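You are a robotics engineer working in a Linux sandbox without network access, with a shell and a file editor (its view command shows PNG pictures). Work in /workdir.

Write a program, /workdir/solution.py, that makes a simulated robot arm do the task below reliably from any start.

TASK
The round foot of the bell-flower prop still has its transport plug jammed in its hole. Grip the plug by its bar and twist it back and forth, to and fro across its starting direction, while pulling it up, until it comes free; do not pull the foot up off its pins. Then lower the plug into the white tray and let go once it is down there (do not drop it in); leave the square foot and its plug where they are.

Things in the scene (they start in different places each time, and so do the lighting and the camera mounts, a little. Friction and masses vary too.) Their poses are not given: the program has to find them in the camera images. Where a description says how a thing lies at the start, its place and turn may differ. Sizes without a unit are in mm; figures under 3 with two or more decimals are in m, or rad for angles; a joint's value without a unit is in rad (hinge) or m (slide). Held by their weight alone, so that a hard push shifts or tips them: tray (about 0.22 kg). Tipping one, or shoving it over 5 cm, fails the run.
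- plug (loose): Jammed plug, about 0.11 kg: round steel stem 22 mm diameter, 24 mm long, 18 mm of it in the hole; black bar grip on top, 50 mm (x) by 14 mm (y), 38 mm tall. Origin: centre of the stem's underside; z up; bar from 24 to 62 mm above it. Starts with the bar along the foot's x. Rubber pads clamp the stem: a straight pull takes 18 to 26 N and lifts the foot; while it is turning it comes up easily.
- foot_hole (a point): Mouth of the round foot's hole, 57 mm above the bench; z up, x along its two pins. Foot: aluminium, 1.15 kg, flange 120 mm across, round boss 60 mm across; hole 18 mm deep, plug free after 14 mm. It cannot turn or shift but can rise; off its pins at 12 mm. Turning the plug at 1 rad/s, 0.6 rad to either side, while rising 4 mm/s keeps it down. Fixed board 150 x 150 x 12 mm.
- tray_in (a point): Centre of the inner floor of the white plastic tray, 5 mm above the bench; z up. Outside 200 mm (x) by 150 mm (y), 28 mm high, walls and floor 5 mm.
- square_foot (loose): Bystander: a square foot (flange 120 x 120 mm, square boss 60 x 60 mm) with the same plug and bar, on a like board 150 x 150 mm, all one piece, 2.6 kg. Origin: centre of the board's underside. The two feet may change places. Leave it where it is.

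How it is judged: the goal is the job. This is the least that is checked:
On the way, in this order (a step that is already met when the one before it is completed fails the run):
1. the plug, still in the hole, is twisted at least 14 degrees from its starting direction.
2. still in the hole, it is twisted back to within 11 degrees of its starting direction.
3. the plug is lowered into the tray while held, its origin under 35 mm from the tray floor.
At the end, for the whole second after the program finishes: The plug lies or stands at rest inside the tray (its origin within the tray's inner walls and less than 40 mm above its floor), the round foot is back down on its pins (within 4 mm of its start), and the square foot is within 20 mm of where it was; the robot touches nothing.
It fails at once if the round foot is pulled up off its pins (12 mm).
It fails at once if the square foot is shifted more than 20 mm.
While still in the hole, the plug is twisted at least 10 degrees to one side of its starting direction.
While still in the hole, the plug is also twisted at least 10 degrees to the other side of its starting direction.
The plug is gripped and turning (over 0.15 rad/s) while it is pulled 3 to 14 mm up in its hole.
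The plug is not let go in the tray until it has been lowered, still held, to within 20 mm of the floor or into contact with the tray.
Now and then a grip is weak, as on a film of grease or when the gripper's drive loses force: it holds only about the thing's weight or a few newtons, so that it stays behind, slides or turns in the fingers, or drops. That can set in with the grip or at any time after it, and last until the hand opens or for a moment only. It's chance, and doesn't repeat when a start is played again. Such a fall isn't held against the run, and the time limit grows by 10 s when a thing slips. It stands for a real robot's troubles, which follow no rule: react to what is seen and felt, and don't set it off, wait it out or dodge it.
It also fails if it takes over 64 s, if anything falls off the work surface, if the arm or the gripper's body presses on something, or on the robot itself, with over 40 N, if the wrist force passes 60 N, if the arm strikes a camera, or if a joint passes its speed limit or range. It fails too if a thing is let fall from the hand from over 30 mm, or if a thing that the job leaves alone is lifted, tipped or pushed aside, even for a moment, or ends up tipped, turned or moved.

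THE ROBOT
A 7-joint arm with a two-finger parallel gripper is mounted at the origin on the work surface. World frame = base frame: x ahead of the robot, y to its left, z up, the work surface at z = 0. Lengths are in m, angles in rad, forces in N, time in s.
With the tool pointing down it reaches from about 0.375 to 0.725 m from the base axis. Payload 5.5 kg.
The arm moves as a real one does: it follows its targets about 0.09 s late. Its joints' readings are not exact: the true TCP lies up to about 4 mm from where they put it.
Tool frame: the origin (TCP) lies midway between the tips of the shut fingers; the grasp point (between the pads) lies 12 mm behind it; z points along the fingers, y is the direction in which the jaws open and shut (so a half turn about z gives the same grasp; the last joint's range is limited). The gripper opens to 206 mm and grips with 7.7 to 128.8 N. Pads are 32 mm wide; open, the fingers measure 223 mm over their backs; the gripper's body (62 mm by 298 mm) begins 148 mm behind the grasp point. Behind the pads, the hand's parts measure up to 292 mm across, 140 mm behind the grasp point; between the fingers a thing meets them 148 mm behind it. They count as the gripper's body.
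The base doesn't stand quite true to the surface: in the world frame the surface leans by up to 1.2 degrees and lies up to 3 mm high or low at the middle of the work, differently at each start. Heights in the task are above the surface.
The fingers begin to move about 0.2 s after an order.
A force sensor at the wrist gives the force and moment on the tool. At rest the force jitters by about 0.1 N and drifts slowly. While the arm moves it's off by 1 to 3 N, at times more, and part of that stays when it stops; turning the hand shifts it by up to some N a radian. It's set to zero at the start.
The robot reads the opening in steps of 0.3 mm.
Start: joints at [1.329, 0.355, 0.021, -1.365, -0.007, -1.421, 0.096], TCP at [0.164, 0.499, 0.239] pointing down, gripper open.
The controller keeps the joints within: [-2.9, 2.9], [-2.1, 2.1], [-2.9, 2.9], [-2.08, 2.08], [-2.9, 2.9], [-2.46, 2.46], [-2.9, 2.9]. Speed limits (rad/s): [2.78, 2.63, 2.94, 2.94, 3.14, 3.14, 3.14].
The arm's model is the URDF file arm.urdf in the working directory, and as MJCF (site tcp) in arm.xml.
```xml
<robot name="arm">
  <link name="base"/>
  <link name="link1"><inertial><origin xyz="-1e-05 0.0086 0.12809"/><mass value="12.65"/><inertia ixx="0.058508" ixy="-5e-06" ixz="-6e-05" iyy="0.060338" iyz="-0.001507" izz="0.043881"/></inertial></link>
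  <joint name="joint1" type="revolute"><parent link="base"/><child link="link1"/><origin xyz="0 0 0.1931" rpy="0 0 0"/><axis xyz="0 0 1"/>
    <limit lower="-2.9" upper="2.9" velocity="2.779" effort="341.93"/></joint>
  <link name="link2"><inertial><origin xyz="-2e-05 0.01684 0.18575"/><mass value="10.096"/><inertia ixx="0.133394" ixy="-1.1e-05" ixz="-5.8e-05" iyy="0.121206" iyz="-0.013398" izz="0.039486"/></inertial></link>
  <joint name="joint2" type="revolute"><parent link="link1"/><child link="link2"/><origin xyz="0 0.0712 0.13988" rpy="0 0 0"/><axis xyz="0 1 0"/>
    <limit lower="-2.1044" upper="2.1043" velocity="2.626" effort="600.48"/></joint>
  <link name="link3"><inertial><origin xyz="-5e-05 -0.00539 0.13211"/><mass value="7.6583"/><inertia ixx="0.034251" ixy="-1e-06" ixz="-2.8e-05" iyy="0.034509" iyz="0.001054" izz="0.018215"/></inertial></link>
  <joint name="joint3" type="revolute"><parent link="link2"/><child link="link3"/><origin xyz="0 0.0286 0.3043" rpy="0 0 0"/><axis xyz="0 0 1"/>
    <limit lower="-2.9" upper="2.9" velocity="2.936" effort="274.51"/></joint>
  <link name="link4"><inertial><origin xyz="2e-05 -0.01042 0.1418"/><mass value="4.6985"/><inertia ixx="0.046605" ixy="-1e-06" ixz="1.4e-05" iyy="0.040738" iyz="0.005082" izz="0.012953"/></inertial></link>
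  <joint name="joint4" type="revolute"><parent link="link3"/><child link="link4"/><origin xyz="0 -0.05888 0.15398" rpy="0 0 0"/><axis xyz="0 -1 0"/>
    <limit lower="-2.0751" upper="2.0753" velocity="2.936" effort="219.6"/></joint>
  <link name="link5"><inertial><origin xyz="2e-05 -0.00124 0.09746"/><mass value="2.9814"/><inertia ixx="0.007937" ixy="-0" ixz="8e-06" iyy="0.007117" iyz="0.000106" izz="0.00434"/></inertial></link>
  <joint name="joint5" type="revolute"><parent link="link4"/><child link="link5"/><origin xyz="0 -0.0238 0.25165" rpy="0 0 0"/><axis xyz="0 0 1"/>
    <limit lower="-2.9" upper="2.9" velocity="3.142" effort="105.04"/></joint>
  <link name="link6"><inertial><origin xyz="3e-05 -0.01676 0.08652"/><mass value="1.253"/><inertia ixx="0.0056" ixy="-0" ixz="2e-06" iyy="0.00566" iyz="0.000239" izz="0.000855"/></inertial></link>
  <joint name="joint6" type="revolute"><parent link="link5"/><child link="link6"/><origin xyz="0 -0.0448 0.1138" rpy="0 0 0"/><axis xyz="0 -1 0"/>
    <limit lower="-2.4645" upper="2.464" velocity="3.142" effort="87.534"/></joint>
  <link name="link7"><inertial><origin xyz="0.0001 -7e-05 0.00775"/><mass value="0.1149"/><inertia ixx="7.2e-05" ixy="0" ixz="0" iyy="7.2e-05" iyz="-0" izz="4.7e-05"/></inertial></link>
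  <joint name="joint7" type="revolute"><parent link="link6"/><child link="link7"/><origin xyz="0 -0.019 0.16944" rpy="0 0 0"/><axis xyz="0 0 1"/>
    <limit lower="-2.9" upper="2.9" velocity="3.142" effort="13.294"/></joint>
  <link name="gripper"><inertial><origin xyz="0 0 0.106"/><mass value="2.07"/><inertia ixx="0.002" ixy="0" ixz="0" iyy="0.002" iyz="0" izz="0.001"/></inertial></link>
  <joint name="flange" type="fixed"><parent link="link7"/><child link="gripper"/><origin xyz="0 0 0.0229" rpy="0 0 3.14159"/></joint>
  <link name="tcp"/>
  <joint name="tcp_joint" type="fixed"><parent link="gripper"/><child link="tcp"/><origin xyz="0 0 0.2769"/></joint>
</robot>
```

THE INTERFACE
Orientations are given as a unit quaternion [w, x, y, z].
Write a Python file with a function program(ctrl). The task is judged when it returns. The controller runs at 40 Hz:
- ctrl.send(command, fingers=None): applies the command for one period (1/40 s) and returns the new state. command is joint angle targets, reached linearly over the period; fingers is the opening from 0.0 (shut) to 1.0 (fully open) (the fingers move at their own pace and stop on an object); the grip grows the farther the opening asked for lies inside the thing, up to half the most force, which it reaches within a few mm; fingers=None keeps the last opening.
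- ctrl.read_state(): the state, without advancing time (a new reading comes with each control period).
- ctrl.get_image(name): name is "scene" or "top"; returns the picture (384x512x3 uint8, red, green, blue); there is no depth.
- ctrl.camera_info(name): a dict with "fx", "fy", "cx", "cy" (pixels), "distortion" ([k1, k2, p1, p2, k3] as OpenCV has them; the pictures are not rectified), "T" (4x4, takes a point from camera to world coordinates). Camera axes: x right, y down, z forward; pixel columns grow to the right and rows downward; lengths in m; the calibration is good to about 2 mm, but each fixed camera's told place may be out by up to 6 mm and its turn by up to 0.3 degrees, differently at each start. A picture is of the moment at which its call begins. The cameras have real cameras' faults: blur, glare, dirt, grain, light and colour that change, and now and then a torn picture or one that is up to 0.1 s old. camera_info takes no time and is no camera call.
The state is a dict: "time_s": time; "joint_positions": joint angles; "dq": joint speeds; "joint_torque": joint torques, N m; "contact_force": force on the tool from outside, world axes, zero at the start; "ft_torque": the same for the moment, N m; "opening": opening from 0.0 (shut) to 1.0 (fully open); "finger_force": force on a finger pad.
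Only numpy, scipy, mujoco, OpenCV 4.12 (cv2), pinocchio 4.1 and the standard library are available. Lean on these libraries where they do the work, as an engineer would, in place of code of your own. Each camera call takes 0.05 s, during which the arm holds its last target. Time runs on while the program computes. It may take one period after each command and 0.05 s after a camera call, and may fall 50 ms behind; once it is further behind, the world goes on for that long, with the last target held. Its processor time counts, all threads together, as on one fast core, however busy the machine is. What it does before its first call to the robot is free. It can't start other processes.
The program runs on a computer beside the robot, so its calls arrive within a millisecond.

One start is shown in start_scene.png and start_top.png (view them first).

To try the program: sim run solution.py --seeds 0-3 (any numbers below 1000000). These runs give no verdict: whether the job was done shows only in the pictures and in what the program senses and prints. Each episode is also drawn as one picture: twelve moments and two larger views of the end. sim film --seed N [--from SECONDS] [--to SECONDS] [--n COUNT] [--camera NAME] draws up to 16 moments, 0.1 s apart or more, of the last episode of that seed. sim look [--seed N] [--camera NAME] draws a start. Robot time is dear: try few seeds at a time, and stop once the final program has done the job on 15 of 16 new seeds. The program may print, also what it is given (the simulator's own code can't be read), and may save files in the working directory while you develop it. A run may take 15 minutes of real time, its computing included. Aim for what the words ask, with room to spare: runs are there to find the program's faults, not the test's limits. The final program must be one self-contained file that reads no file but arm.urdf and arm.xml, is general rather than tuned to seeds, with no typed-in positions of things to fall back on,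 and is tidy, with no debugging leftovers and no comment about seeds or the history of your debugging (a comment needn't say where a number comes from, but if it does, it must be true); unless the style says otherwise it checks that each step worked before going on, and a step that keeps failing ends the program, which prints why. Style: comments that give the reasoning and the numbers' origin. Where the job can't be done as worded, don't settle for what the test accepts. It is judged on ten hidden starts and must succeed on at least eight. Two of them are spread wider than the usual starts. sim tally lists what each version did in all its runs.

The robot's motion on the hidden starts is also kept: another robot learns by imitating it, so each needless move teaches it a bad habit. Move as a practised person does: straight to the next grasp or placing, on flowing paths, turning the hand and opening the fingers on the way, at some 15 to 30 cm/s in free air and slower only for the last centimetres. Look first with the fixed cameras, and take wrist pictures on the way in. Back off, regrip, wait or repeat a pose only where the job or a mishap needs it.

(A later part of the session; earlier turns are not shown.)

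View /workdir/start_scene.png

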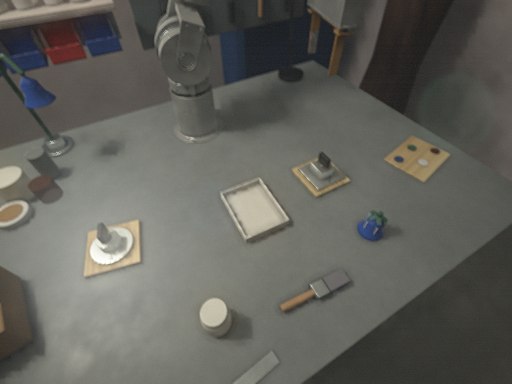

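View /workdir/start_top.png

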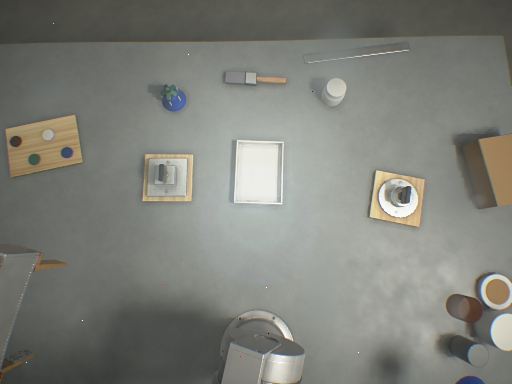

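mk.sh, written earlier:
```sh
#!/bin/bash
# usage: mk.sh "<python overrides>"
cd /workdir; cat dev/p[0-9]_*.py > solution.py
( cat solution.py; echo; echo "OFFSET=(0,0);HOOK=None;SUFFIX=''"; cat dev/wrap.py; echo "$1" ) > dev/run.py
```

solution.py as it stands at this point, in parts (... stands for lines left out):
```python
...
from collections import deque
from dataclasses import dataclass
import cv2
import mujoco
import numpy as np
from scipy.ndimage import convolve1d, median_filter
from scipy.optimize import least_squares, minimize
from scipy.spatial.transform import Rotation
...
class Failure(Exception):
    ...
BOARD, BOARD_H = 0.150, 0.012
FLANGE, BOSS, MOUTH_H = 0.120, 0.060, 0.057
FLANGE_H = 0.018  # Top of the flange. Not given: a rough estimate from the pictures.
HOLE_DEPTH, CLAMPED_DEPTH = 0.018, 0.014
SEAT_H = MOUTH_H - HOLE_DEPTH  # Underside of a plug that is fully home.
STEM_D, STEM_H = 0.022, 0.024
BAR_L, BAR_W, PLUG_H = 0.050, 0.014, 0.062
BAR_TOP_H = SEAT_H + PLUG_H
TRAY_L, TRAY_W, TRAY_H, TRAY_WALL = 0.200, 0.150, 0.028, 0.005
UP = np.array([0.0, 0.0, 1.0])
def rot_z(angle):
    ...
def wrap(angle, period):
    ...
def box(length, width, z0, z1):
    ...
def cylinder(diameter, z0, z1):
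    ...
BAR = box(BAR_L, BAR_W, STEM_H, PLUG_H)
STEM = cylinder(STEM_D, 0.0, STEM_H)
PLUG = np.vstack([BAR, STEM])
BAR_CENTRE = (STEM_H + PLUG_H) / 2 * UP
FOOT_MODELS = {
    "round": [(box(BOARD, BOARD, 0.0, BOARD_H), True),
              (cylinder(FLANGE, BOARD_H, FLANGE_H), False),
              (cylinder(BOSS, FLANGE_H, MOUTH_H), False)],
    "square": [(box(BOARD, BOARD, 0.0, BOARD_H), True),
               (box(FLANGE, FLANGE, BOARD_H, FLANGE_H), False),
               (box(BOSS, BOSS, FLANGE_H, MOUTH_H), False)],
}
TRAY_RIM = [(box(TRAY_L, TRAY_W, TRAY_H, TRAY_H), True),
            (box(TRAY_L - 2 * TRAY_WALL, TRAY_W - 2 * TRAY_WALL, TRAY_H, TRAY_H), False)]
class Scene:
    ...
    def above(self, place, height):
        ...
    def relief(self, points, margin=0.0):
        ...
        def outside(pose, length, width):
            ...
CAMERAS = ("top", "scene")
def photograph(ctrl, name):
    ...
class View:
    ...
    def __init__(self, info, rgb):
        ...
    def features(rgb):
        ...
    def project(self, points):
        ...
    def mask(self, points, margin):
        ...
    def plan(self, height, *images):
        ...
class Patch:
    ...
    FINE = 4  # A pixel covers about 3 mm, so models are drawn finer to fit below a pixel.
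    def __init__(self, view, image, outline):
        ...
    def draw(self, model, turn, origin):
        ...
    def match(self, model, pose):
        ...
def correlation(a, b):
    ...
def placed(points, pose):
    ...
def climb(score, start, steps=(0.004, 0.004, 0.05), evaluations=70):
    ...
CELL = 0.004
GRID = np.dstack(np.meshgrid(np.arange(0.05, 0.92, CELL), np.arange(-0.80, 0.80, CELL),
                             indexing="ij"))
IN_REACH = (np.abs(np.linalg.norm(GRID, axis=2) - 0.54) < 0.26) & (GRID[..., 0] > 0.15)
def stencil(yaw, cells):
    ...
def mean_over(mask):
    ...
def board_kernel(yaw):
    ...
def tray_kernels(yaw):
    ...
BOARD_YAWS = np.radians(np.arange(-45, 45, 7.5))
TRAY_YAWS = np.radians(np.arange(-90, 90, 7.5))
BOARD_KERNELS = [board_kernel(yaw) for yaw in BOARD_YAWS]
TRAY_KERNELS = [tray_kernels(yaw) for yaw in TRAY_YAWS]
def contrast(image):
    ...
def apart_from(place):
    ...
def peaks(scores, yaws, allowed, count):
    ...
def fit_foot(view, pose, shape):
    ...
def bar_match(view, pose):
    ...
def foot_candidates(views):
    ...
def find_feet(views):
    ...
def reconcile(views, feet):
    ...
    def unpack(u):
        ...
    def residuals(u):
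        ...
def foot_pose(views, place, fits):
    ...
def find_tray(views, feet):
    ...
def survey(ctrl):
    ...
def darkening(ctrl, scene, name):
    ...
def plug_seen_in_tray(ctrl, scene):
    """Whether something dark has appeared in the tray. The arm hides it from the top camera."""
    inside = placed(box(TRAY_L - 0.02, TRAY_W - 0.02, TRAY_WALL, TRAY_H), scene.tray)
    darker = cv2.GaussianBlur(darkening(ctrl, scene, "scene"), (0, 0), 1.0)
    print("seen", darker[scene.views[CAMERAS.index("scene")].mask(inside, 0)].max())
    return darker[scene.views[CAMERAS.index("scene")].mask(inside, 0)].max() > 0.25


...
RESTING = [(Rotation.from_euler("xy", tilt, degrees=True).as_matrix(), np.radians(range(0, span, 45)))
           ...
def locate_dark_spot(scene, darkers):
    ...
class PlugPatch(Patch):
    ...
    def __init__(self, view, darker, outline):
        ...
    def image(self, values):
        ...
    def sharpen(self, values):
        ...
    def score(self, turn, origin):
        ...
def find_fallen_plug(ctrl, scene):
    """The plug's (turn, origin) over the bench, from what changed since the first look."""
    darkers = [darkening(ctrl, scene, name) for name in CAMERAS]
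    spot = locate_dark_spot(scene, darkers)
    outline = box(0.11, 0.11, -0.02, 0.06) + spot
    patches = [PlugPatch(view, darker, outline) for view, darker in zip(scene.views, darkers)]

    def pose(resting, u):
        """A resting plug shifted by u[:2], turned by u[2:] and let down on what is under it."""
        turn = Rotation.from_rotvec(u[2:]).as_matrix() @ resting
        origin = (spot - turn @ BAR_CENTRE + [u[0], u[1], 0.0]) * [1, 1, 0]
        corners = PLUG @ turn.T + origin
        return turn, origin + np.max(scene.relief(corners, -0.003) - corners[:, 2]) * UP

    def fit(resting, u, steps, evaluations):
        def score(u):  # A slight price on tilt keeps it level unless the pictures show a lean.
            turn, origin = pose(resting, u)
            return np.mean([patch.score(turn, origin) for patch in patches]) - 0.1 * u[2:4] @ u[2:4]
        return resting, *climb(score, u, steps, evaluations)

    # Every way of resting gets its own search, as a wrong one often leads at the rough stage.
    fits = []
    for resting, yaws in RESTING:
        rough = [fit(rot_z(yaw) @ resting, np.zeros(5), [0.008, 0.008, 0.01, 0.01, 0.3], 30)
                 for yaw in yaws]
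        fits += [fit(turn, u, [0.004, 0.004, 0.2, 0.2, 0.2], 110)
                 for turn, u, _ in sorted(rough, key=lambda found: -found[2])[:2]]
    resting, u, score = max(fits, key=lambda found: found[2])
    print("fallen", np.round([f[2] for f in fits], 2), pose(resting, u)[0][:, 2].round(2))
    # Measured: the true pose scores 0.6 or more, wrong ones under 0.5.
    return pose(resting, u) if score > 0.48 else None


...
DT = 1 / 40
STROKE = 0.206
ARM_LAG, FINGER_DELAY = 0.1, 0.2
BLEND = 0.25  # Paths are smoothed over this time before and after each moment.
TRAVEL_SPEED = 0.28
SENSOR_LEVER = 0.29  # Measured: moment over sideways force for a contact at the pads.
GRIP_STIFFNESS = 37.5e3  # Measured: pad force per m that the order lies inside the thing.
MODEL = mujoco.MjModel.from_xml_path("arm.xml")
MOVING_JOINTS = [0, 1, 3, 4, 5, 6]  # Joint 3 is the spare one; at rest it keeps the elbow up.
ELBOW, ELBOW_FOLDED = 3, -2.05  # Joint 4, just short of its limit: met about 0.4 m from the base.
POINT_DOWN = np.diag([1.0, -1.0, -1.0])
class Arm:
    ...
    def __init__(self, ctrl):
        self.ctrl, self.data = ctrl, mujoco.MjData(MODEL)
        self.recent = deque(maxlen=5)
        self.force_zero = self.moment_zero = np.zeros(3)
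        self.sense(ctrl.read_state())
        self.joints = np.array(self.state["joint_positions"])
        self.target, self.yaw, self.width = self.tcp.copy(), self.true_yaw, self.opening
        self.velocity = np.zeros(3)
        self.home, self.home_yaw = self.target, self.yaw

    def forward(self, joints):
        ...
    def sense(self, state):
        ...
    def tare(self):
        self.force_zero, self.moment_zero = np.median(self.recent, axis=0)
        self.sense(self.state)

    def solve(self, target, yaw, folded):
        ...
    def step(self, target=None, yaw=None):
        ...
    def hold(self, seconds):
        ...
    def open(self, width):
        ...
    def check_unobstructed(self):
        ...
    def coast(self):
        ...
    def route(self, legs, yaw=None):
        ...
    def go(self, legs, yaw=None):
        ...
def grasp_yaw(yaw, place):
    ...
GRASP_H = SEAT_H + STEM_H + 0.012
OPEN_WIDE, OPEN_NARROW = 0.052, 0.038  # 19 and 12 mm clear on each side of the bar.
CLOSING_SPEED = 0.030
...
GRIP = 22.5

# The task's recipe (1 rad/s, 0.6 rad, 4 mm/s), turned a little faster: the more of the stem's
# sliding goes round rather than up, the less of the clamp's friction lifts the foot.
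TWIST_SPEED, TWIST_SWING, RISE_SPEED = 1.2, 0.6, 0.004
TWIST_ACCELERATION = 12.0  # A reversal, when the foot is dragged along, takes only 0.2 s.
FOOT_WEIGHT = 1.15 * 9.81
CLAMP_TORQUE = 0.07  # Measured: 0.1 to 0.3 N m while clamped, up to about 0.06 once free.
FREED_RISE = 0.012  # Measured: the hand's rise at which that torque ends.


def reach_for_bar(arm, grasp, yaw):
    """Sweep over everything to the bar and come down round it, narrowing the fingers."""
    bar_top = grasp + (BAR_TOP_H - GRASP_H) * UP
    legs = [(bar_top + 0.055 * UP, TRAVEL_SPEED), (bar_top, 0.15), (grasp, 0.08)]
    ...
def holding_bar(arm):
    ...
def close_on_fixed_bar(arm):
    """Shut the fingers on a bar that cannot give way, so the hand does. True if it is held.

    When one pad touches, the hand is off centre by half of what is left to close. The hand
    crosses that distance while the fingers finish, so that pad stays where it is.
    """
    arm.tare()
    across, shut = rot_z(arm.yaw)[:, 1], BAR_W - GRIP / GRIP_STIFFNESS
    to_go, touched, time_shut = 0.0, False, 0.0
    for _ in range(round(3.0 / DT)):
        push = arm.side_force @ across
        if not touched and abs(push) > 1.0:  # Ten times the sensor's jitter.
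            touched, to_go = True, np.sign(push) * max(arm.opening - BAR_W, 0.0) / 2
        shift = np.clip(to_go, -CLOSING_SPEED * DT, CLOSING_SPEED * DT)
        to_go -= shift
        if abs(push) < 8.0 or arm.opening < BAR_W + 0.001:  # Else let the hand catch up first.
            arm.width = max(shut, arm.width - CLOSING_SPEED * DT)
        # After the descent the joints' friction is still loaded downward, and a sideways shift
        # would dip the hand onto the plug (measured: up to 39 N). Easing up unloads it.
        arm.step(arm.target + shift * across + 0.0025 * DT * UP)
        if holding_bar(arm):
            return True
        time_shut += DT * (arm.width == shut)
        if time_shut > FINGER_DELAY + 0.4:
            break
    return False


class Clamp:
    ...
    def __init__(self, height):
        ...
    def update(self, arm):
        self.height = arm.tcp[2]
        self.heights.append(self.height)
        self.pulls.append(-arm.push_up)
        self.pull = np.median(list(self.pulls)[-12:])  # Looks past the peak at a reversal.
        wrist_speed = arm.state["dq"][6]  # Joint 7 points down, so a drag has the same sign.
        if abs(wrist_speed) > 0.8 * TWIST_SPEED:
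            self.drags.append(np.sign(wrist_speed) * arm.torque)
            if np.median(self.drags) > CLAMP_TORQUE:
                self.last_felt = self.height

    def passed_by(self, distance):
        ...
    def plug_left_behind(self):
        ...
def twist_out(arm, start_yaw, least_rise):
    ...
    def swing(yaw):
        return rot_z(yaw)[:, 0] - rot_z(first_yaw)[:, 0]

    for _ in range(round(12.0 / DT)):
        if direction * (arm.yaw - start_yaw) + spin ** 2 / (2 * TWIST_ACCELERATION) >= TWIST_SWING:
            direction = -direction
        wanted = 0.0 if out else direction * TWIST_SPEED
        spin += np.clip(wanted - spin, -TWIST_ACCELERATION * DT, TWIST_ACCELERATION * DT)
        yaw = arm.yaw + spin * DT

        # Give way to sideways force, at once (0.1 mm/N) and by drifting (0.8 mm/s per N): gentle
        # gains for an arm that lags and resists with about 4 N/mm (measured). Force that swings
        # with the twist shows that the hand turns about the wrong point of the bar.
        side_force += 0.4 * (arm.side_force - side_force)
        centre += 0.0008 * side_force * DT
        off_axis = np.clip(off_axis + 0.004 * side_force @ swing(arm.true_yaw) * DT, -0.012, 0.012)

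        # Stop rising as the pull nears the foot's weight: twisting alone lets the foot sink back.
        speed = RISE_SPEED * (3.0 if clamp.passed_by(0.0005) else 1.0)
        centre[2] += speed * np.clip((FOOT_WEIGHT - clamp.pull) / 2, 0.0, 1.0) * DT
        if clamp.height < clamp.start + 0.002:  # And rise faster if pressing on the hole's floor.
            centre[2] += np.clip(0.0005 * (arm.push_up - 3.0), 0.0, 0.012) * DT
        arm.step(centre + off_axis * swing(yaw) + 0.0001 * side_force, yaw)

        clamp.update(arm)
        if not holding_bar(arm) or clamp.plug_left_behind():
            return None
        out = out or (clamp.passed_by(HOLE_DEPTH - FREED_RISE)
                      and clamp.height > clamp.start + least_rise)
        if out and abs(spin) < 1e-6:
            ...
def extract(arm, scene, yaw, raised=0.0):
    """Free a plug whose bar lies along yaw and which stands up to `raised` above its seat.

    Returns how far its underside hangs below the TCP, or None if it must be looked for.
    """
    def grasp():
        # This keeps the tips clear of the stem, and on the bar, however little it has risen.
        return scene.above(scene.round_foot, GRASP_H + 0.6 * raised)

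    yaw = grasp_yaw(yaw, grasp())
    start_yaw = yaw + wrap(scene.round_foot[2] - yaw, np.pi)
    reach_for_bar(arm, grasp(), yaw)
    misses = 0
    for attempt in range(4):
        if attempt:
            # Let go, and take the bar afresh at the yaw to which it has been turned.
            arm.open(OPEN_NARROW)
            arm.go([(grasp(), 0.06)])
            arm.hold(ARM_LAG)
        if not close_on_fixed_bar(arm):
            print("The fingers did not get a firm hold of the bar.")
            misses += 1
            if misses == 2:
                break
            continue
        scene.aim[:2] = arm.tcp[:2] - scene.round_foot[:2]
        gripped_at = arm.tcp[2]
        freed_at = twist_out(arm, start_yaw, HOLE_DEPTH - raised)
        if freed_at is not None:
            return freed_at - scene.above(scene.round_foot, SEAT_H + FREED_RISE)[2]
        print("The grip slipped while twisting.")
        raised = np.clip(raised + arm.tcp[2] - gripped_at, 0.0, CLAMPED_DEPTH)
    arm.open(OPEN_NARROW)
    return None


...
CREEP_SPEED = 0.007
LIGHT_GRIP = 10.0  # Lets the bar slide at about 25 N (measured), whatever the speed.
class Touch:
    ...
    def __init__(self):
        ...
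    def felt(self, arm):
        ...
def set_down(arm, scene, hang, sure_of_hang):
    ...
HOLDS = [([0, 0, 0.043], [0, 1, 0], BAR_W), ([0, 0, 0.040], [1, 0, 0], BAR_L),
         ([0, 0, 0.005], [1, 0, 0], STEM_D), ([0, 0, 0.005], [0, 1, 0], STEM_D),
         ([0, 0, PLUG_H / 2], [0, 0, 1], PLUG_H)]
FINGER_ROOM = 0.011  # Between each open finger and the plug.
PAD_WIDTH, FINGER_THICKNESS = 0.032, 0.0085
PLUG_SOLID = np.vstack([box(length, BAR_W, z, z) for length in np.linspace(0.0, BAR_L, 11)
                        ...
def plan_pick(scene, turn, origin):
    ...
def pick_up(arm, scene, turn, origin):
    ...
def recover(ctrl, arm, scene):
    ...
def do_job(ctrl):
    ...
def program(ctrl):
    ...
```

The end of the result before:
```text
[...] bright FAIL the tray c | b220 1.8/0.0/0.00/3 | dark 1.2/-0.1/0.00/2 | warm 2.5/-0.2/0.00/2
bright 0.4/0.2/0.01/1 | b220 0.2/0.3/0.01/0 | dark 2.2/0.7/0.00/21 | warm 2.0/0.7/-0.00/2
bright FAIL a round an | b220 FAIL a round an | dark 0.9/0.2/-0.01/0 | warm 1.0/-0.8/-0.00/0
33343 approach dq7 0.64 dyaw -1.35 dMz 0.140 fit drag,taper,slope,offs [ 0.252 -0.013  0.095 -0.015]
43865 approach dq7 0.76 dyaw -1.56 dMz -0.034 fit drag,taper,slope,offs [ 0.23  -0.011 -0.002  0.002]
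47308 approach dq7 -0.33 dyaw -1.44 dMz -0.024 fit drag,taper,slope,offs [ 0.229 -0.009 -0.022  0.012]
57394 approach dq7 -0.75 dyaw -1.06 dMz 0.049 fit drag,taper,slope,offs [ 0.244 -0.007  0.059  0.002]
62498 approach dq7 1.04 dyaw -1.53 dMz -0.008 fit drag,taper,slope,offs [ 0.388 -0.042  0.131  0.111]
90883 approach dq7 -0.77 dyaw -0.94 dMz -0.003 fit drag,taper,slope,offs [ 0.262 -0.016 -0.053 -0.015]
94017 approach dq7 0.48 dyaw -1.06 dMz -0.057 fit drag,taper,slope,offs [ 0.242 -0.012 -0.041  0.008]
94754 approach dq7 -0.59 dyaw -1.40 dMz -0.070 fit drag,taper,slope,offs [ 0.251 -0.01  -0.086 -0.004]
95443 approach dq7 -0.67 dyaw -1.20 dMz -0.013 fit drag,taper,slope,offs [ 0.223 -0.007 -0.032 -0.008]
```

```bash
cd /workdir; python3 - <<'E'
import re
p='dev/p4_job.py';s=open(p).read()
s=s.replace("CLAMP_TORQUE = 0.07  # Measured: 0.1 to 0.3 N m while clamped, up to about 0.06 once free.\nFREED_RISE = 0.012  # Measured: the hand's rise at which that torque ends.",
"""# Measured: the clamp drags with 0.25 N m at first and 0.1 N m just before it lets go, after a
# rise of 11 to 12 mm; the torque's zero shifts by up to 0.1 N m for each radian of twist.
CLAMP_TORQUE, TORQUE_DRIFT, FREED_RISE = 0.05, 0.12, 0.012""")
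s=s.replace("""            self.drags.append(np.sign(wrist_speed) * arm.torque)
""","""            doubt = TORQUE_DRIFT * abs(wrap(arm.true_yaw - arm.tare_yaw, 2 * np.pi))
            self.drags.append(np.sign(wrist_speed) * arm.torque - doubt)
""")
s=s.replace("# Joint 7 points down, so a drag has the same sign.","# Joint 7 points down: a drag has the sign of its speed.")
s=s.replace("""    arm.tare()
    across,""","    across,")
s=s.replace("    reach_for_bar(arm, grasp(), yaw)\n","    reach_for_bar(arm, grasp(), yaw)\n    arm.tare()\n")
s=s.replace("""        speed = RISE_SPEED * (3.0 if clamp.passed_by(0.0005) else 1.0)
""","""        # Once the clamp has let go, the last millimetres of the hole can go faster.
        left = clamp.start + least_rise - clamp.height
        free = clamp.passed_by(0.0005) and left < HOLE_DEPTH - FREED_RISE
        speed = RISE_SPEED * (3.0 if free else 1.0)
""")
s=s.replace("""        out = out or (clamp.passed_by(HOLE_DEPTH - FREED_RISE)
                      and clamp.height > clamp.start + least_rise)
""","""        out = out or (left < 0.0 and clamp.passed_by(HOLE_DEPTH - FREED_RISE))
""")
s=re.sub(r'.*print\("(touch|pick)".*\n','',s)
open(p,'w').write(s)
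p='dev/p2_fallen.py';s=open(p).read()
s=re.sub(r'.*print\("(seen|fallen)".*\n','',s)
s=s.replace('''    return darker[scene.views[CAMERAS.index("scene")].mask(inside, 0)].max() > 0.25''','''    # Measured: the black bar darkens the white tray by about 1.
    return darker[scene.views[CAMERAS.index("scene")].mask(inside, 0)].max() > 0.25''')
s=s.replace("# Measured: the true pose scores 0.6 or more, wrong ones under 0.5.","# Measured: a plug's true pose scores 0.55 or more, a spot that is no plug less than this.")
open(p,'w').write(s)
p='dev/p3_arm.py';s=open(p).read()
s=s.replace("        self.force_zero, self.moment_zero = np.median(self.recent, axis=0)\n","        self.force_zero, self.moment_zero = np.median(self.recent, axis=0)\n        self.tare_yaw = self.true_yaw\n")
s=s.replace("self.home, self.home_yaw = self.target, self.yaw","self.home, self.home_yaw, self.tare_yaw = self.target, self.yaw, self.yaw")
open(p,'w').write(s)
E
dev/mk.sh ""; awk 'length>100{print FILENAME": "FNR": "length}' solution.py; cat -n solution.py | sed -n '355,1000p'
```

```text
solution.py: 434: 102
solution.py: 445: 101
solution.py: 475: 103
solution.py: 861: 108
   355	        view.bench = bench
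   356	    return places, bench
   357	
   358	
   359	def foot_pose(views, place, fits):
   360	    """The board gives the yaw up to a quarter turn; the dark bar settles the quarter."""
   361	    weights = [1 / (1.05 - match) ** 2 for _, match in fits]
   362	    yaw = np.angle(np.dot(weights, [np.exp(4j * pose[2]) for pose, _ in fits])) / 4
   363	    return max((np.array([*place, a]) for a in (yaw, yaw + np.pi / 2)),
   364	               key=lambda pose: sum(bar_match(view, pose) for view in views))
   365	
   366	
   367	def find_tray(views, feet):
   368	    """The pose of the best pale, not wooden, rectangle of the tray's size; None if unsure."""
   369	    edge_cos = edge_sin = pale = wooden = 0.0
   370	    for view in views:
   371	        light, warmth = view.plan(TRAY_H, view.light, view.warmth)
   372	        gx, gy = np.gradient(cv2.GaussianBlur(light, (0, 0), 0.7))
   373	        # Edge directions as doubled angles, all clear edges weighing the same: under glare
   374	        # the tray is no brighter than the bench and only its faint rim is left.
   375	        strength = gx * gx + gy * gy + 0.02 ** 2
   376	        edge_cos += (gx * gx - gy * gy) / strength
   377	        edge_sin += 2 * gx * gy / strength
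   378	        pale += np.tanh(contrast(light) / 0.15) / 2
   379	        wooden += cv2.blur(np.tanh(np.maximum(contrast(warmth) - 0.05, 0) / 0.05), (30, 30))
   380	    scores = [(cv2.filter2D(edge_cos, -1, k_cos) + cv2.filter2D(edge_sin, -1, k_sin)
   381	               + cv2.filter2D(pale, -1, k_pale) - wooden) / len(views)
   382	              for k_cos, k_sin, k_pale in TRAY_KERNELS]
   383	    free = IN_REACH & apart_from(feet[0]) & apart_from(feet[1])
   384	    (pose, score), (_, runner_up) = peaks(scores, TRAY_YAWS, free, 2)
   385	    if score < max(0.4, 1.1 * runner_up):  # Measured: the tray 0.7 to 1.3, clutter up to 0.5.
   386	        return None
   387	    outline = placed(box(TRAY_L + 0.04, TRAY_W + 0.04, 0.0, TRAY_H), pose)
   388	    ridges = [cv2.GaussianBlur(view.light, (0, 0), 0.6) - cv2.GaussianBlur(view.light, (0, 0), 2.0)
   389	              for view in views]
   390	    patches = [Patch(view, np.tanh(ridge / 0.08), outline) for view, ridge in zip(views, ridges)]
   391	    return climb(lambda p: sum(patch.match(TRAY_RIM, p) for patch in patches), pose)[0]
   392	
   393	
   394	def survey(ctrl):
   395	    """Find everything from the start pose, where the arm is out of both cameras' way."""
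   396	    for _ in range(5):
   397	        views = [View(ctrl.camera_info(name), photograph(ctrl, name)) for name in CAMERAS]
   398	        feet = find_feet(views)
   399	        if feet is None:
   400	            missing = "a round and a square foot"
   401	            continue
   402	        places, bench = reconcile(views, feet)
   403	        tray = find_tray(views, places)
   404	        if tray is None:
   405	            missing = "the tray"
   406	            continue
   407	        poses = [foot_pose(views, place, fits) for place, fits in zip(places, feet)]
   408	        return Scene(*poses, tray, bench, views, np.zeros(3))
   409	    raise Failure(f"the cameras do not show {missing} clearly")
   410	
   411	
   412	# ------------------------------------------------------------------------------ Seeing the plug
   413	
   414	
   415	def darkening(ctrl, scene, name):
   416	    """How much darker, in log brightness, each pixel has got since the first look."""
   417	    view = scene.views[CAMERAS.index(name)]
   418	    # The plug is painted out of the first picture, so that it shows if it is back on the foot.
   419	    seated = placed(PLUG + SEAT_H * UP, scene.round_foot)
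   420	    plug, around = view.mask(seated, 1), view.mask(seated, 4)
   421	    before = np.where(plug, np.median(view.light[around & ~plug]), view.light)
   422	    return contrast(before - View.features(photograph(ctrl, name))[0])
   423	
   424	
   425	def plug_seen_in_tray(ctrl, scene):
   426	    """Whether something dark has appeared in the tray. The arm hides it from the top camera."""
   427	    inside = placed(box(TRAY_L - 0.02, TRAY_W - 0.02, TRAY_WALL, TRAY_H), scene.tray)
   428	    darker = cv2.GaussianBlur(darkening(ctrl, scene, "scene"), (0, 0), 1.0)
   429	    # Measured: the black bar darkens the white tray by about 1.
   430	    return darker[scene.views[CAMERAS.index("scene")].mask(inside, 0)].max() > 0.25
   431	
   432	
   433	# The ways a plug comes to rest: upright, on its head, flat, and on the end of its bar.
   434	RESTING = [(Rotation.from_euler("xy", tilt, degrees=True).as_matrix(), np.radians(range(0, span, 45)))
   435	           for tilt, span in (([0, 0], 180), ([180, 0], 180), ([90, 0], 360), ([0, 60], 360))]
   436	
   437	
   438	def locate_dark_spot(scene, darkers):
   439	    """The point where both cameras' lines of sight meet a new dark spot of the bar's size."""
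   440	    hole = placed(cylinder(STEM_D, MOUTH_H, MOUTH_H), scene.round_foot)  # Dark when empty.
   441	    heights, plans = np.arange(0.01, 0.105, 0.01), []
   442	    for view, darker in zip(scene.views, darkers):
   443	        spots = cv2.GaussianBlur(darker.clip(0, 0.8) * ~view.mask(hole, 0), (0, 0), 2.5)
   444	        plans.append([view.plan(height, spots)[0] for height in heights])
   445	    both = (np.min(plans, 0) + 0.25 * np.sum(plans, 0)) * IN_REACH  # One view may be partly blocked.
   446	    level, i, j = np.unravel_index(both.argmax(), both.shape)
   447	    return np.array([*GRID[i, j], heights[level]])
   448	
   449	
   450	class PlugPatch(Patch):
   451	    """Scores a pose of the plug against what changed in one picture.
   452	
   453	    Shadows are nearly as dark as the bar but have softer borders, so fine detail counts most.
   454	    The shiny stem may be lighter or darker than the bench, but always brings new edges.
   455	    """
   456	
   457	    def __init__(self, view, darker, outline):
   458	        super().__init__(view, darker, outline)
   459	        slope = np.hypot(*np.gradient(cv2.GaussianBlur(self.image(self.values), (0, 0), 0.7)))
   460	        self.edges = np.sqrt(cv2.GaussianBlur(slope, (0, 0), 0.7)).ravel()
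   461	        self.detail = self.sharpen(self.values)
   462	
   463	    def image(self, values):
   464	        return values.reshape(self.size[::-1])
   465	
   466	    def sharpen(self, values):
   467	        return values - 0.85 * cv2.GaussianBlur(self.image(values), (0, 0), 2.0).ravel()
   468	
   469	    def score(self, turn, origin):
   470	        stem_in_front = (self.view.eye - origin) @ turn[:, 2] < STEM_H
   471	        bar = self.draw([(BAR, True)], turn, origin)
   472	        stem = self.draw([(STEM, True)], turn, origin)
   473	        black = bar * (1 - stem) if stem_in_front else bar
   474	        new_edges = np.maximum(stem, 4 * bar * (1 - bar))
   475	        return (correlation(self.sharpen(black), self.detail) + correlation(new_edges, self.edges)) / 2
   476	
   477	
   478	def find_fallen_plug(ctrl, scene):
   479	    """The plug's (turn, origin) over the bench, from what changed since the first look."""
   480	    darkers = [darkening(ctrl, scene, name) for name in CAMERAS]
   481	    spot = locate_dark_spot(scene, darkers)
   482	    outline = box(0.11, 0.11, -0.02, 0.06) + spot
   483	    patches = [PlugPatch(view, darker, outline) for view, darker in zip(scene.views, darkers)]
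   484	
   485	    def pose(resting, u):
   486	        """A resting plug shifted by u[:2], turned by u[2:] and let down on what is under it."""
   487	        turn = Rotation.from_rotvec(u[2:]).as_matrix() @ resting
   488	        origin = (spot - turn @ BAR_CENTRE + [u[0], u[1], 0.0]) * [1, 1, 0]
   489	        corners = PLUG @ turn.T + origin
   490	        return turn, origin + np.max(scene.relief(corners, -0.003) - corners[:, 2]) * UP
   491	
   492	    def fit(resting, u, steps, evaluations):
   493	        def score(u):  # A slight price on tilt keeps it level unless the pictures show a lean.
   494	            turn, origin = pose(resting, u)
   495	            return np.mean([patch.score(turn, origin) for patch in patches]) - 0.1 * u[2:4] @ u[2:4]
   496	        return resting, *climb(score, u, steps, evaluations)
   497	
   498	    # Every way of resting gets its own search, as a wrong one often leads at the rough stage.
   499	    fits = []
   500	    for resting, yaws in RESTING:
   501	        rough = [fit(rot_z(yaw) @ resting, np.zeros(5), [0.008, 0.008, 0.01, 0.01, 0.3], 30)
   502	                 for yaw in yaws]
   503	        fits += [fit(turn, u, [0.004, 0.004, 0.2, 0.2, 0.2], 110)
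   504	                 for turn, u, _ in sorted(rough, key=lambda found: -found[2])[:2]]
   505	    resting, u, score = max(fits, key=lambda found: found[2])
   506	    # Measured: a plug's true pose scores 0.55 or more, a spot that is no plug less than this.
   507	    return pose(resting, u) if score > 0.48 else None
   508	
   509	
   510	# ------------------------------------------------------------------------------ Moving
   511	
   512	DT = 1 / 40
   513	STROKE = 0.206
   514	ARM_LAG, FINGER_DELAY = 0.1, 0.2
   515	BLEND = 0.25  # Paths are smoothed over this time before and after each moment.
   516	TRAVEL_SPEED = 0.28
   517	SENSOR_LEVER = 0.29  # Measured: moment over sideways force for a contact at the pads.
   518	GRIP_STIFFNESS = 37.5e3  # Measured: pad force per m that the order lies inside the thing.
   519	MODEL = mujoco.MjModel.from_xml_path("arm.xml")
   520	MOVING_JOINTS = [0, 1, 3, 4, 5, 6]  # Joint 3 is the spare one; at rest it keeps the elbow up.
   521	ELBOW, ELBOW_FOLDED = 3, -2.05  # Joint 4, just short of its limit: met about 0.4 m from the base.
   522	POINT_DOWN = np.diag([1.0, -1.0, -1.0])
   523	
   524	
   525	class Arm:
   526	    """Steers the hand, pointing down, by place, yaw and finger width."""
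   527	
   528	    def __init__(self, ctrl):
   529	        self.ctrl, self.data = ctrl, mujoco.MjData(MODEL)
   530	        self.recent = deque(maxlen=5)
   531	        self.force_zero = self.moment_zero = np.zeros(3)
   532	        self.sense(ctrl.read_state())
   533	        self.joints = np.array(self.state["joint_positions"])
   534	        self.target, self.yaw, self.width = self.tcp.copy(), self.true_yaw, self.opening
   535	        self.velocity = np.zeros(3)
   536	        self.home, self.home_yaw, self.tare_yaw = self.target, self.yaw, self.yaw
   537	
   538	    def forward(self, joints):
   539	        self.data.qpos[:] = joints
   540	        mujoco.mj_kinematics(MODEL, self.data)
   541	        mujoco.mj_comPos(MODEL, self.data)
   542	        site = self.data.site("tcp")
   543	        return site.xpos.copy(), site.xmat.reshape(3, 3).copy()
   544	
   545	    def sense(self, state):
   546	        self.state = state
   547	        self.recent.append(np.array([state["contact_force"], state["ft_torque"]]))
   548	        self.tcp, turn = self.forward(state["joint_positions"])
   549	        self.true_yaw = np.arctan2(turn[1, 0], turn[0, 0])
   550	        self.opening, self.grip = state["opening"] * STROKE, state["finger_force"]
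   551	        force, moment = self.recent[-1] - [self.force_zero, self.moment_zero]
   552	        self.push_up, self.torque = force[2], moment[2]
   553	        # The force reading wanders by newtons as the hand moves and turns. The moment hardly
   554	        # does, so sideways forces are taken from it.
   555	        self.side_force = np.array([-moment[1], moment[0], 0.0]) / SENSOR_LEVER
   556	
   557	    def tare(self):
   558	        self.force_zero, self.moment_zero = np.median(self.recent, axis=0)
   559	        self.tare_yaw = self.true_yaw
   560	        self.sense(self.state)
   561	
   562	    def solve(self, target, yaw, folded):
   563	        """Joints and lean for a hand pose, by Newton steps from the last joint targets.
   564	
   565	        If folded, the elbow stays at its limit and the hand leans towards the base instead.
   566	        """
   567	        joints, lean, jacobian = self.joints.copy(), 0.0, np.zeros((6, 7))
   568	        lean_axis = rot_z(np.arctan2(target[1], target[0]))[:, 1]
   569	        if folded:
   570	            joints[ELBOW] = ELBOW_FOLDED
   571	        for _ in range(4):
   572	            place, turn = self.forward(joints)
   573	            mujoco.mj_jacSite(MODEL, self.data, jacobian[:3], jacobian[3:], 0)
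   574	            wanted = Rotation.from_rotvec(lean * lean_axis).as_matrix() @ rot_z(yaw) @ POINT_DOWN
   575	            error = np.r_[target - place, Rotation.from_matrix(wanted @ turn.T).as_rotvec()]
   576	            if folded:
   577	                jacobian[:, ELBOW] = np.r_[0.0, 0.0, 0.0, -lean_axis]
   578	            change = np.zeros(7)
   579	            change[MOVING_JOINTS] = np.linalg.solve(jacobian[:, MOVING_JOINTS], error)
   580	            if folded:
   581	                lean, change[ELBOW] = lean + change[ELBOW], 0.0
   582	            joints += change
   583	        return joints, lean
   584	
   585	    def step(self, target=None, yaw=None):
   586	        """One control period towards a hand pose; what is left out stays as it is."""
   587	        target = self.target if target is None else np.array(target)
   588	        self.target, self.velocity = target, (target - self.target) / DT
   589	        self.yaw = self.yaw if yaw is None else yaw
   590	        joints, lean = self.solve(target, self.yaw, folded=False)
   591	        if joints[ELBOW] < ELBOW_FOLDED:
   592	            joints, lean = self.solve(target, self.yaw, folded=True)
   593	        too_fast = np.abs(joints - self.joints).max() > 2.3 * DT  # The lowest limit is 2.63 rad/s.
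   594	        if too_fast or lean > 0.2 or np.any(np.abs(joints) > MODEL.jnt_range[:, 1] - 0.01):
   595	            raise Failure(f"the hand cannot reach {np.round(target, 3)}")
   596	        self.joints = joints
   597	        self.sense(self.ctrl.send(joints, self.width / STROKE))
   598	
   599	    def hold(self, seconds):
   600	        for _ in range(round(seconds / DT)):
   601	            self.step()
   602	
   603	    def open(self, width):
   604	        """Open the fingers, and wait until they have let go."""
   605	        self.width = width
   606	        self.hold(FINGER_DELAY + 2 * DT)
   607	        for _ in range(round(1.0 / DT)):
   608	            if self.grip < 0.1 or self.opening > width - 0.002:
   609	                return
   610	            self.step()
   611	        raise Failure("the fingers do not open")
   612	
   613	    def check_unobstructed(self):
   614	        if np.hypot(self.push_up, np.linalg.norm(self.side_force)) > 35.0:
   615	            raise Failure("the hand has run into something")
   616	
   617	    def coast(self):
   618	        """The way the hand makes while its present speed is blended away, but never downward."""
< truncated lines 269-389 >
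..."][6]  # Joint 7 points down: a drag has the sign of its speed.
   740	        if abs(wrist_speed) > 0.8 * TWIST_SPEED:
   741	            doubt = TORQUE_DRIFT * abs(wrap(arm.true_yaw - arm.tare_yaw, 2 * np.pi))
   742	            self.drags.append(np.sign(wrist_speed) * arm.torque - doubt)
   743	            if np.median(self.drags) > CLAMP_TORQUE:
   744	                self.last_felt = self.height
   745	
   746	    def passed_by(self, distance):
   747	        """Whether the hand has risen this far since the clamp was last felt, and pulls no foot."""
   748	        return (len(self.drags) == self.drags.maxlen and self.pull < 0.6 * FOOT_WEIGHT
   749	                and self.height > self.last_felt + distance)
   750	
   751	    def plug_left_behind(self):
   752	        """Slippery pads still turn the bar, but slide up it.
   753	
   754	        Then the clamp is felt higher up than the hole is deep, or, sooner, the hand rises
   755	        without the pull that a sound grip takes at each reversal (measured: over 10 N).
   756	        """
   757	        rising_idly = (len(self.pulls) == self.pulls.maxlen and max(self.pulls) < 5.5
   758	                       and self.last_felt - self.heights[0] > 0.004)
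   759	        return rising_idly or self.last_felt - self.start > HOLE_DEPTH + 0.001
   760	
   761	
   762	def twist_out(arm, start_yaw, least_rise):
   763	    """Twist to and fro about start_yaw while rising, until the stem is out of the hole.
   764	
   765	    Returns the TCP height at which the clamp let go, or None if the grip slipped.
   766	    """
   767	    clamp = Clamp(arm.tcp[2])
   768	    first_yaw, centre = arm.yaw, arm.target.copy()
   769	    off_axis, side_force = 0.0, np.zeros(3)  # off_axis: stem's axis to TCP, along the bar.
   770	    direction, spin, out = (1.0 if arm.yaw < start_yaw + 0.2 else -1.0), 0.0, False
   771	
   772	    def swing(yaw):
   773	        return rot_z(yaw)[:, 0] - rot_z(first_yaw)[:, 0]
   774	
   775	    for _ in range(round(12.0 / DT)):
   776	        if direction * (arm.yaw - start_yaw) + spin ** 2 / (2 * TWIST_ACCELERATION) >= TWIST_SWING:
   777	            direction = -direction
   778	        wanted = 0.0 if out else direction * TWIST_SPEED
   779	        spin += np.clip(wanted - spin, -TWIST_ACCELERATION * DT, TWIST_ACCELERATION * DT)
   780	        yaw = arm.yaw + spin * DT
   781	
   782	        # Give way to sideways force, at once (0.1 mm/N) and by drifting (0.8 mm/s per N): gentle
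   783	        # gains for an arm that lags and resists with about 4 N/mm (measured). Force that swings
   784	        # with the twist shows that the hand turns about the wrong point of the bar.
   785	        side_force += 0.4 * (arm.side_force - side_force)
   786	        centre += 0.0008 * side_force * DT
   787	        off_axis = np.clip(off_axis + 0.004 * side_force @ swing(arm.true_yaw) * DT, -0.012, 0.012)
   788	
   789	        # Stop rising as the pull nears the foot's weight: twisting alone lets the foot sink back.
   790	        # Once the clamp has let go, the last millimetres of the hole can go faster.
   791	        left = clamp.start + least_rise - clamp.height
   792	        free = clamp.passed_by(0.0005) and left < HOLE_DEPTH - FREED_RISE
   793	        speed = RISE_SPEED * (3.0 if free else 1.0)
   794	        centre[2] += speed * np.clip((FOOT_WEIGHT - clamp.pull) / 2, 0.0, 1.0) * DT
   795	        if clamp.height < clamp.start + 0.002:  # And rise faster if pressing on the hole's floor.
   796	            centre[2] += np.clip(0.0005 * (arm.push_up - 3.0), 0.0, 0.012) * DT
   797	        arm.step(centre + off_axis * swing(yaw) + 0.0001 * side_force, yaw)
   798	
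   799	        clamp.update(arm)
   800	        if not holding_bar(arm) or clamp.plug_left_behind():
   801	            return None
   802	        out = out or (left < 0.0 and clamp.passed_by(HOLE_DEPTH - FREED_RISE))
   803	        if out and abs(spin) < 1e-6:
   804	            return clamp.last_felt
   805	    raise Failure("the plug does not come up although it is being twisted")
   806	
   807	
   808	def extract(arm, scene, yaw, raised=0.0):
   809	    """Free a plug whose bar lies along yaw and which stands up to `raised` above its seat.
   810	
   811	    Returns how far its underside hangs below the TCP, or None if it must be looked for.
   812	    """
   813	    def grasp():
   814	        # This keeps the tips clear of the stem, and on the bar, however little it has risen.
   815	        return scene.above(scene.round_foot, GRASP_H + 0.6 * raised)
   816	
   817	    yaw = grasp_yaw(yaw, grasp())
   818	    start_yaw = yaw + wrap(scene.round_foot[2] - yaw, np.pi)
   819	    reach_for_bar(arm, grasp(), yaw)
   820	    arm.tare()
   821	    misses = 0
   822	    for attempt in range(4):
   823	        if attempt:
   824	            # Let go, and take the bar afresh at the yaw to which it has been turned.
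   825	            arm.open(OPEN_NARROW)
   826	            arm.go([(grasp(), 0.06)])
   827	            arm.hold(ARM_LAG)
   828	        if not close_on_fixed_bar(arm):
   829	            print("The fingers did not get a firm hold of the bar.")
   830	            misses += 1
   831	            if misses == 2:
   832	                break
   833	            continue
   834	        scene.aim[:2] = arm.tcp[:2] - scene.round_foot[:2]
   835	        gripped_at = arm.tcp[2]
   836	        freed_at = twist_out(arm, start_yaw, HOLE_DEPTH - raised)
   837	        if freed_at is not None:
   838	            return freed_at - scene.above(scene.round_foot, SEAT_H + FREED_RISE)[2]
   839	        print("The grip slipped while twisting.")
   840	        raised = np.clip(raised + arm.tcp[2] - gripped_at, 0.0, CLAMPED_DEPTH)
   841	    arm.open(OPEN_NARROW)
   842	    return None
   843	
   844	
   845	# ------------------------------------------------------------------------------ Setting it down
   846	
   847	# The arm is heavy and stiff: a rigid contact peaks at about 4 N per mm/s (measured).
   848	CREEP_SPEED = 0.007
   849	LIGHT_GRIP = 10.0  # Lets the bar slide at about 25 N (measured), whatever the speed.
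   850	
   851	
   852	class Touch:
   853	    """Feels a contact from below as a step in the force, which drifts while the arm moves."""
   854	
   855	    def __init__(self):
   856	        self.forces = deque(maxlen=14)
   857	
   858	    def felt(self, arm):
   859	        self.forces.append(arm.push_up)
   860	        # Two readings in a row, 8 N up: the sensor's motion error seldom passes 4 N (measured).
   861	        return len(self.forces) > 4 and min(self.forces[-1], self.forces[-2]) > np.median(self.forces) + 8.0
   862	
   863	
   864	def set_down(arm, scene, hang, sure_of_hang):
   865	    """Carry the plug to the tray, lower it until it touches, and let go. False if it was lost.
   866	
   867	    hang is how far its underside is below the TCP.
   868	    """
   869	    touch = scene.above(scene.tray, TRAY_WALL + hang)
   870	    # First straight up, by more than the pads overlap the bar, in case the plug stays behind.
   871	    # Then on a slope to over the tray, or level if the slope would pass too near something.
   872	    clear, over = arm.target + 0.040 * UP, touch + 0.055 * UP
   873	    line = np.linspace(clear, over, 30)
   874	    needed = scene.relief(line, 0.08) + scene.above(scene.tray, hang + 0.012)[2]
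   875	    if np.any(line[:, 2] < needed):
   876	        clear[2] = over[2] = max(clear[2], over[2], needed.max())
   877	    # The floor was met within 3 mm of where it was expected (measured). Past that the hand
   878	    # creeps, since pads that slide down a slippery bar end up striking the stem.
   879	    legs = [(clear, 0.12), (over, TRAVEL_SPEED)]
   880	    if sure_of_hang:
   881	        legs += [(touch + 0.010 * UP, 0.12), (touch - 0.004 * UP, 0.022)]
   882	    else:
   883	        legs += [(touch + 0.030 * UP, 0.12), (touch + 0.012 * UP, 0.04)]
   884	    legs += [(touch - (0.022 if sure_of_hang else 0.045) * UP, CREEP_SPEED)]
   885	
   886	    floor, grips, eased = Touch(), deque(maxlen=3), not sure_of_hang
   887	    for target, yaw in arm.route(legs):
   888	        low = target[2] < touch[2] + 0.028 and np.linalg.norm((target - touch)[:2]) < 0.02
   889	        if low and not eased:  # Takes effect 0.2 s later, with the plug inside the tray.
   890	            arm.width, eased = arm.width + max(arm.grip - LIGHT_GRIP, 0.0) / GRIP_STIFFNESS, True
   891	        arm.step(target, yaw)
   892	        grips.append(arm.grip)
   893	        if floor.felt(arm) and low:
   894	            break
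   895	        if max(grips) < 0.1:
   896	            if low and arm.tcp[2] < touch[2] + 0.010:
   897	                break  # It has only slid the last millimetres onto the floor.
   898	            return False
   899	        if not low:
   900	            arm.check_unobstructed()
   901	    else:
   902	        raise Failure("the tray's floor was not felt")
   903	    arm.step([*arm.target[:2], arm.tcp[2]])  # Take back the descent that the arm still owes.
   904	    arm.open(arm.opening + 0.020)
   905	    arm.go([(scene.above(scene.tray, PLUG_H + 0.055), 0.18)])
   906	    return True
   907	
   908	
   909	# ------------------------------------------------------------------------------ After a fall
   910	
   911	# Ways to hold the plug, in its own frame: (point between the pads, closing direction, width).
   912	# The stem is taken near its end, so that the 32 mm pads stay clear of the bar.
   913	HOLDS = [([0, 0, 0.043], [0, 1, 0], BAR_W), ([0, 0, 0.040], [1, 0, 0], BAR_L),
   914	         ([0, 0, 0.005], [1, 0, 0], STEM_D), ([0, 0, 0.005], [0, 1, 0], STEM_D),
   915	         ([0, 0, PLUG_H / 2], [0, 0, 1], PLUG_H)]
   916	FINGER_ROOM = 0.011  # Between each open finger and the plug.
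   917	PAD_WIDTH, FINGER_THICKNESS = 0.032, 0.0085
   918	PLUG_SOLID = np.vstack([box(length, BAR_W, z, z) for length in np.linspace(0.0, BAR_L, 11)
   919	                        for z in np.linspace(STEM_H, PLUG_H, 11)]
   920	                       + [cylinder(STEM_D, z, z) for z in np.linspace(0.0, STEM_H, 7)])
   921	
   922	
   923	def plan_pick(scene, turn, origin):
   924	    """The hold with most room for the fingers: (tips, yaw, width, height to creep from)."""
   925	    solid = PLUG_SOLID @ turn.T + origin
   926	    plans = []
   927	    for rank, (point, closing, width) in enumerate(HOLDS):
   928	        centre, closing = origin + turn @ point, turn @ closing
   929	        yaw, slant = np.arctan2(closing[1], closing[0]) - np.pi / 2, abs(closing[2])
   930	        tips = max(centre[2] - 0.010, solid[:, 2].min() + 0.003)
   931	        # The pads close on the widest part above the tips, which must be the part meant.
   932	        along, across, _ = ((solid[solid[:, 2] > tips] - centre) @ rot_z(yaw)).T
   933	        widest = 2 * np.abs(across[np.abs(along) < PAD_WIDTH / 2]).max(initial=0.0)
   934	        if slant > 0.6 or widest > width + 0.005 + 0.02 * slant:
   935	            continue
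   936	        gaps = np.linspace(0.005, FINGER_ROOM + FINGER_THICKNESS, 6)
   937	        fingers = np.array([[x, side * (width / 2 + gap), 0.0] for side in (-1, 1) for gap in gaps
   938	                            for x in np.linspace(-PAD_WIDTH / 2, PAD_WIDTH / 2, 9)])
   939	        fingers = fingers @ rot_z(yaw).T + centre
   940	        height = max(tips, scene.relief(fingers).max() + 0.003)
   941	        nearby = max(height, scene.relief(fingers, 0.008).max())
   942	        # Worst is to be kept off the plug, then a close shave, then a slanting grip.
   943	        cost = 3 * (height - tips) + 0.3 * (nearby - height) + 0.015 * slant + 0.0005 * rank
   944	        if height < centre[2] + 0.006:
   945	            plans.append((cost, np.array([*centre[:2], height]), yaw, width, nearby + 0.009))
   946	    if not plans:
   947	        raise Failure("the fallen plug lies where the fingers cannot get round it")
   948	    return min(plans, key=lambda plan: plan[0])[1:]
   949	
   950	
   951	def pick_up(arm, scene, turn, origin):
   952	    """Grip a loose plug. Returns how far it hangs below the TCP, or None if it was missed."""
   953	    tips, yaw, width, creep_from = plan_pick(scene, turn, origin)
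   954	    grasp, slow = scene.above(tips, tips[2]), scene.above(tips, creep_from)
   955	    legs = [(scene.above(tips, BAR_TOP_H + 0.055), TRAVEL_SPEED), (slow + 0.025 * UP, 0.18),
   956	            (slow, 0.06), (grasp, CREEP_SPEED)]
   957	    arm.width, ground = width + 2 * FINGER_ROOM, Touch()
   958	    for target, heading in arm.route(legs, grasp_yaw(yaw, grasp)):
   959	        arm.step(target, heading)
   960	        if ground.felt(arm) and target[2] < slow[2] + 0.025:
   961	            arm.go([(arm.tcp + 0.003 * UP, 0.02)])  # So that the tips do not scrape as they close.
   962	            break
   963	    # The plug may settle between the pads, so it gets the full grip, which follows it for 3 mm.
   964	    while arm.grip < GRIP and arm.width > 0.0:
   965	        arm.width = max(arm.width - 1.5 * CLOSING_SPEED * DT, 0.0)
   966	        arm.step()
   967	    arm.hold(FINGER_DELAY)
   968	    if arm.opening < BAR_W - 0.002 or arm.grip < GRIP:
   969	        arm.open(width + 2 * FINGER_ROOM)
   970	        return None
   971	    return arm.tcp[2] - scene.above(tips, (PLUG @ turn.T + origin)[:, 2].min())[2]
   972	
   973	
   974	def recover(ctrl, arm, scene):
   975	    """Get out of the cameras' way, find the plug and take it. Returns its hang, or None."""
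   976	    rise = max(0.05, scene.above(arm.target, BAR_TOP_H + 0.055)[2] - arm.target[2])
   977	    arm.go([(arm.target + arm.coast() + rise * UP, 0.2), (arm.home, TRAVEL_SPEED)], arm.home_yaw)
   978	    if arm.grip > 1.0:
   979	        return PLUG_H  # It only slid and was caught again: it may hang by its very top.
   980	    arm.hold(ARM_LAG)
   981	    found = find_fallen_plug(ctrl, scene) or find_fallen_plug(ctrl, scene)
   982	    if found is None:
   983	        raise Failure("the plug is nowhere to be seen within reach")
   984	    turn, origin = found
   985	    if np.linalg.norm(origin[:2] - scene.round_foot[:2]) < 0.012 and turn[2, 2] > 0.9:
   986	        return extract(arm, scene, np.arctan2(turn[1, 0], turn[0, 0]), CLAMPED_DEPTH)
   987	    # Even one that fell into the tray is taken up again: the job is to lower it there.
   988	    return pick_up(arm, scene, turn, origin)
   989	
   990	
   991	def do_job(ctrl):
   992	    scene = survey(ctrl)
   993	    arm = Arm(ctrl)
   994	    hang = extract(arm, scene, scene.round_foot[2])
   995	    for attempt in range(4):
   996	        if attempt:
   997	            print("The plug is not where it should be: looking for it.")
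   998	            hang = recover(ctrl, arm, scene)
   999	        if hang is not None and set_down(arm, scene, hang, sure_of_hang=attempt == 0):
  1000	            if plug_seen_in_tray(ctrl, scene):
```

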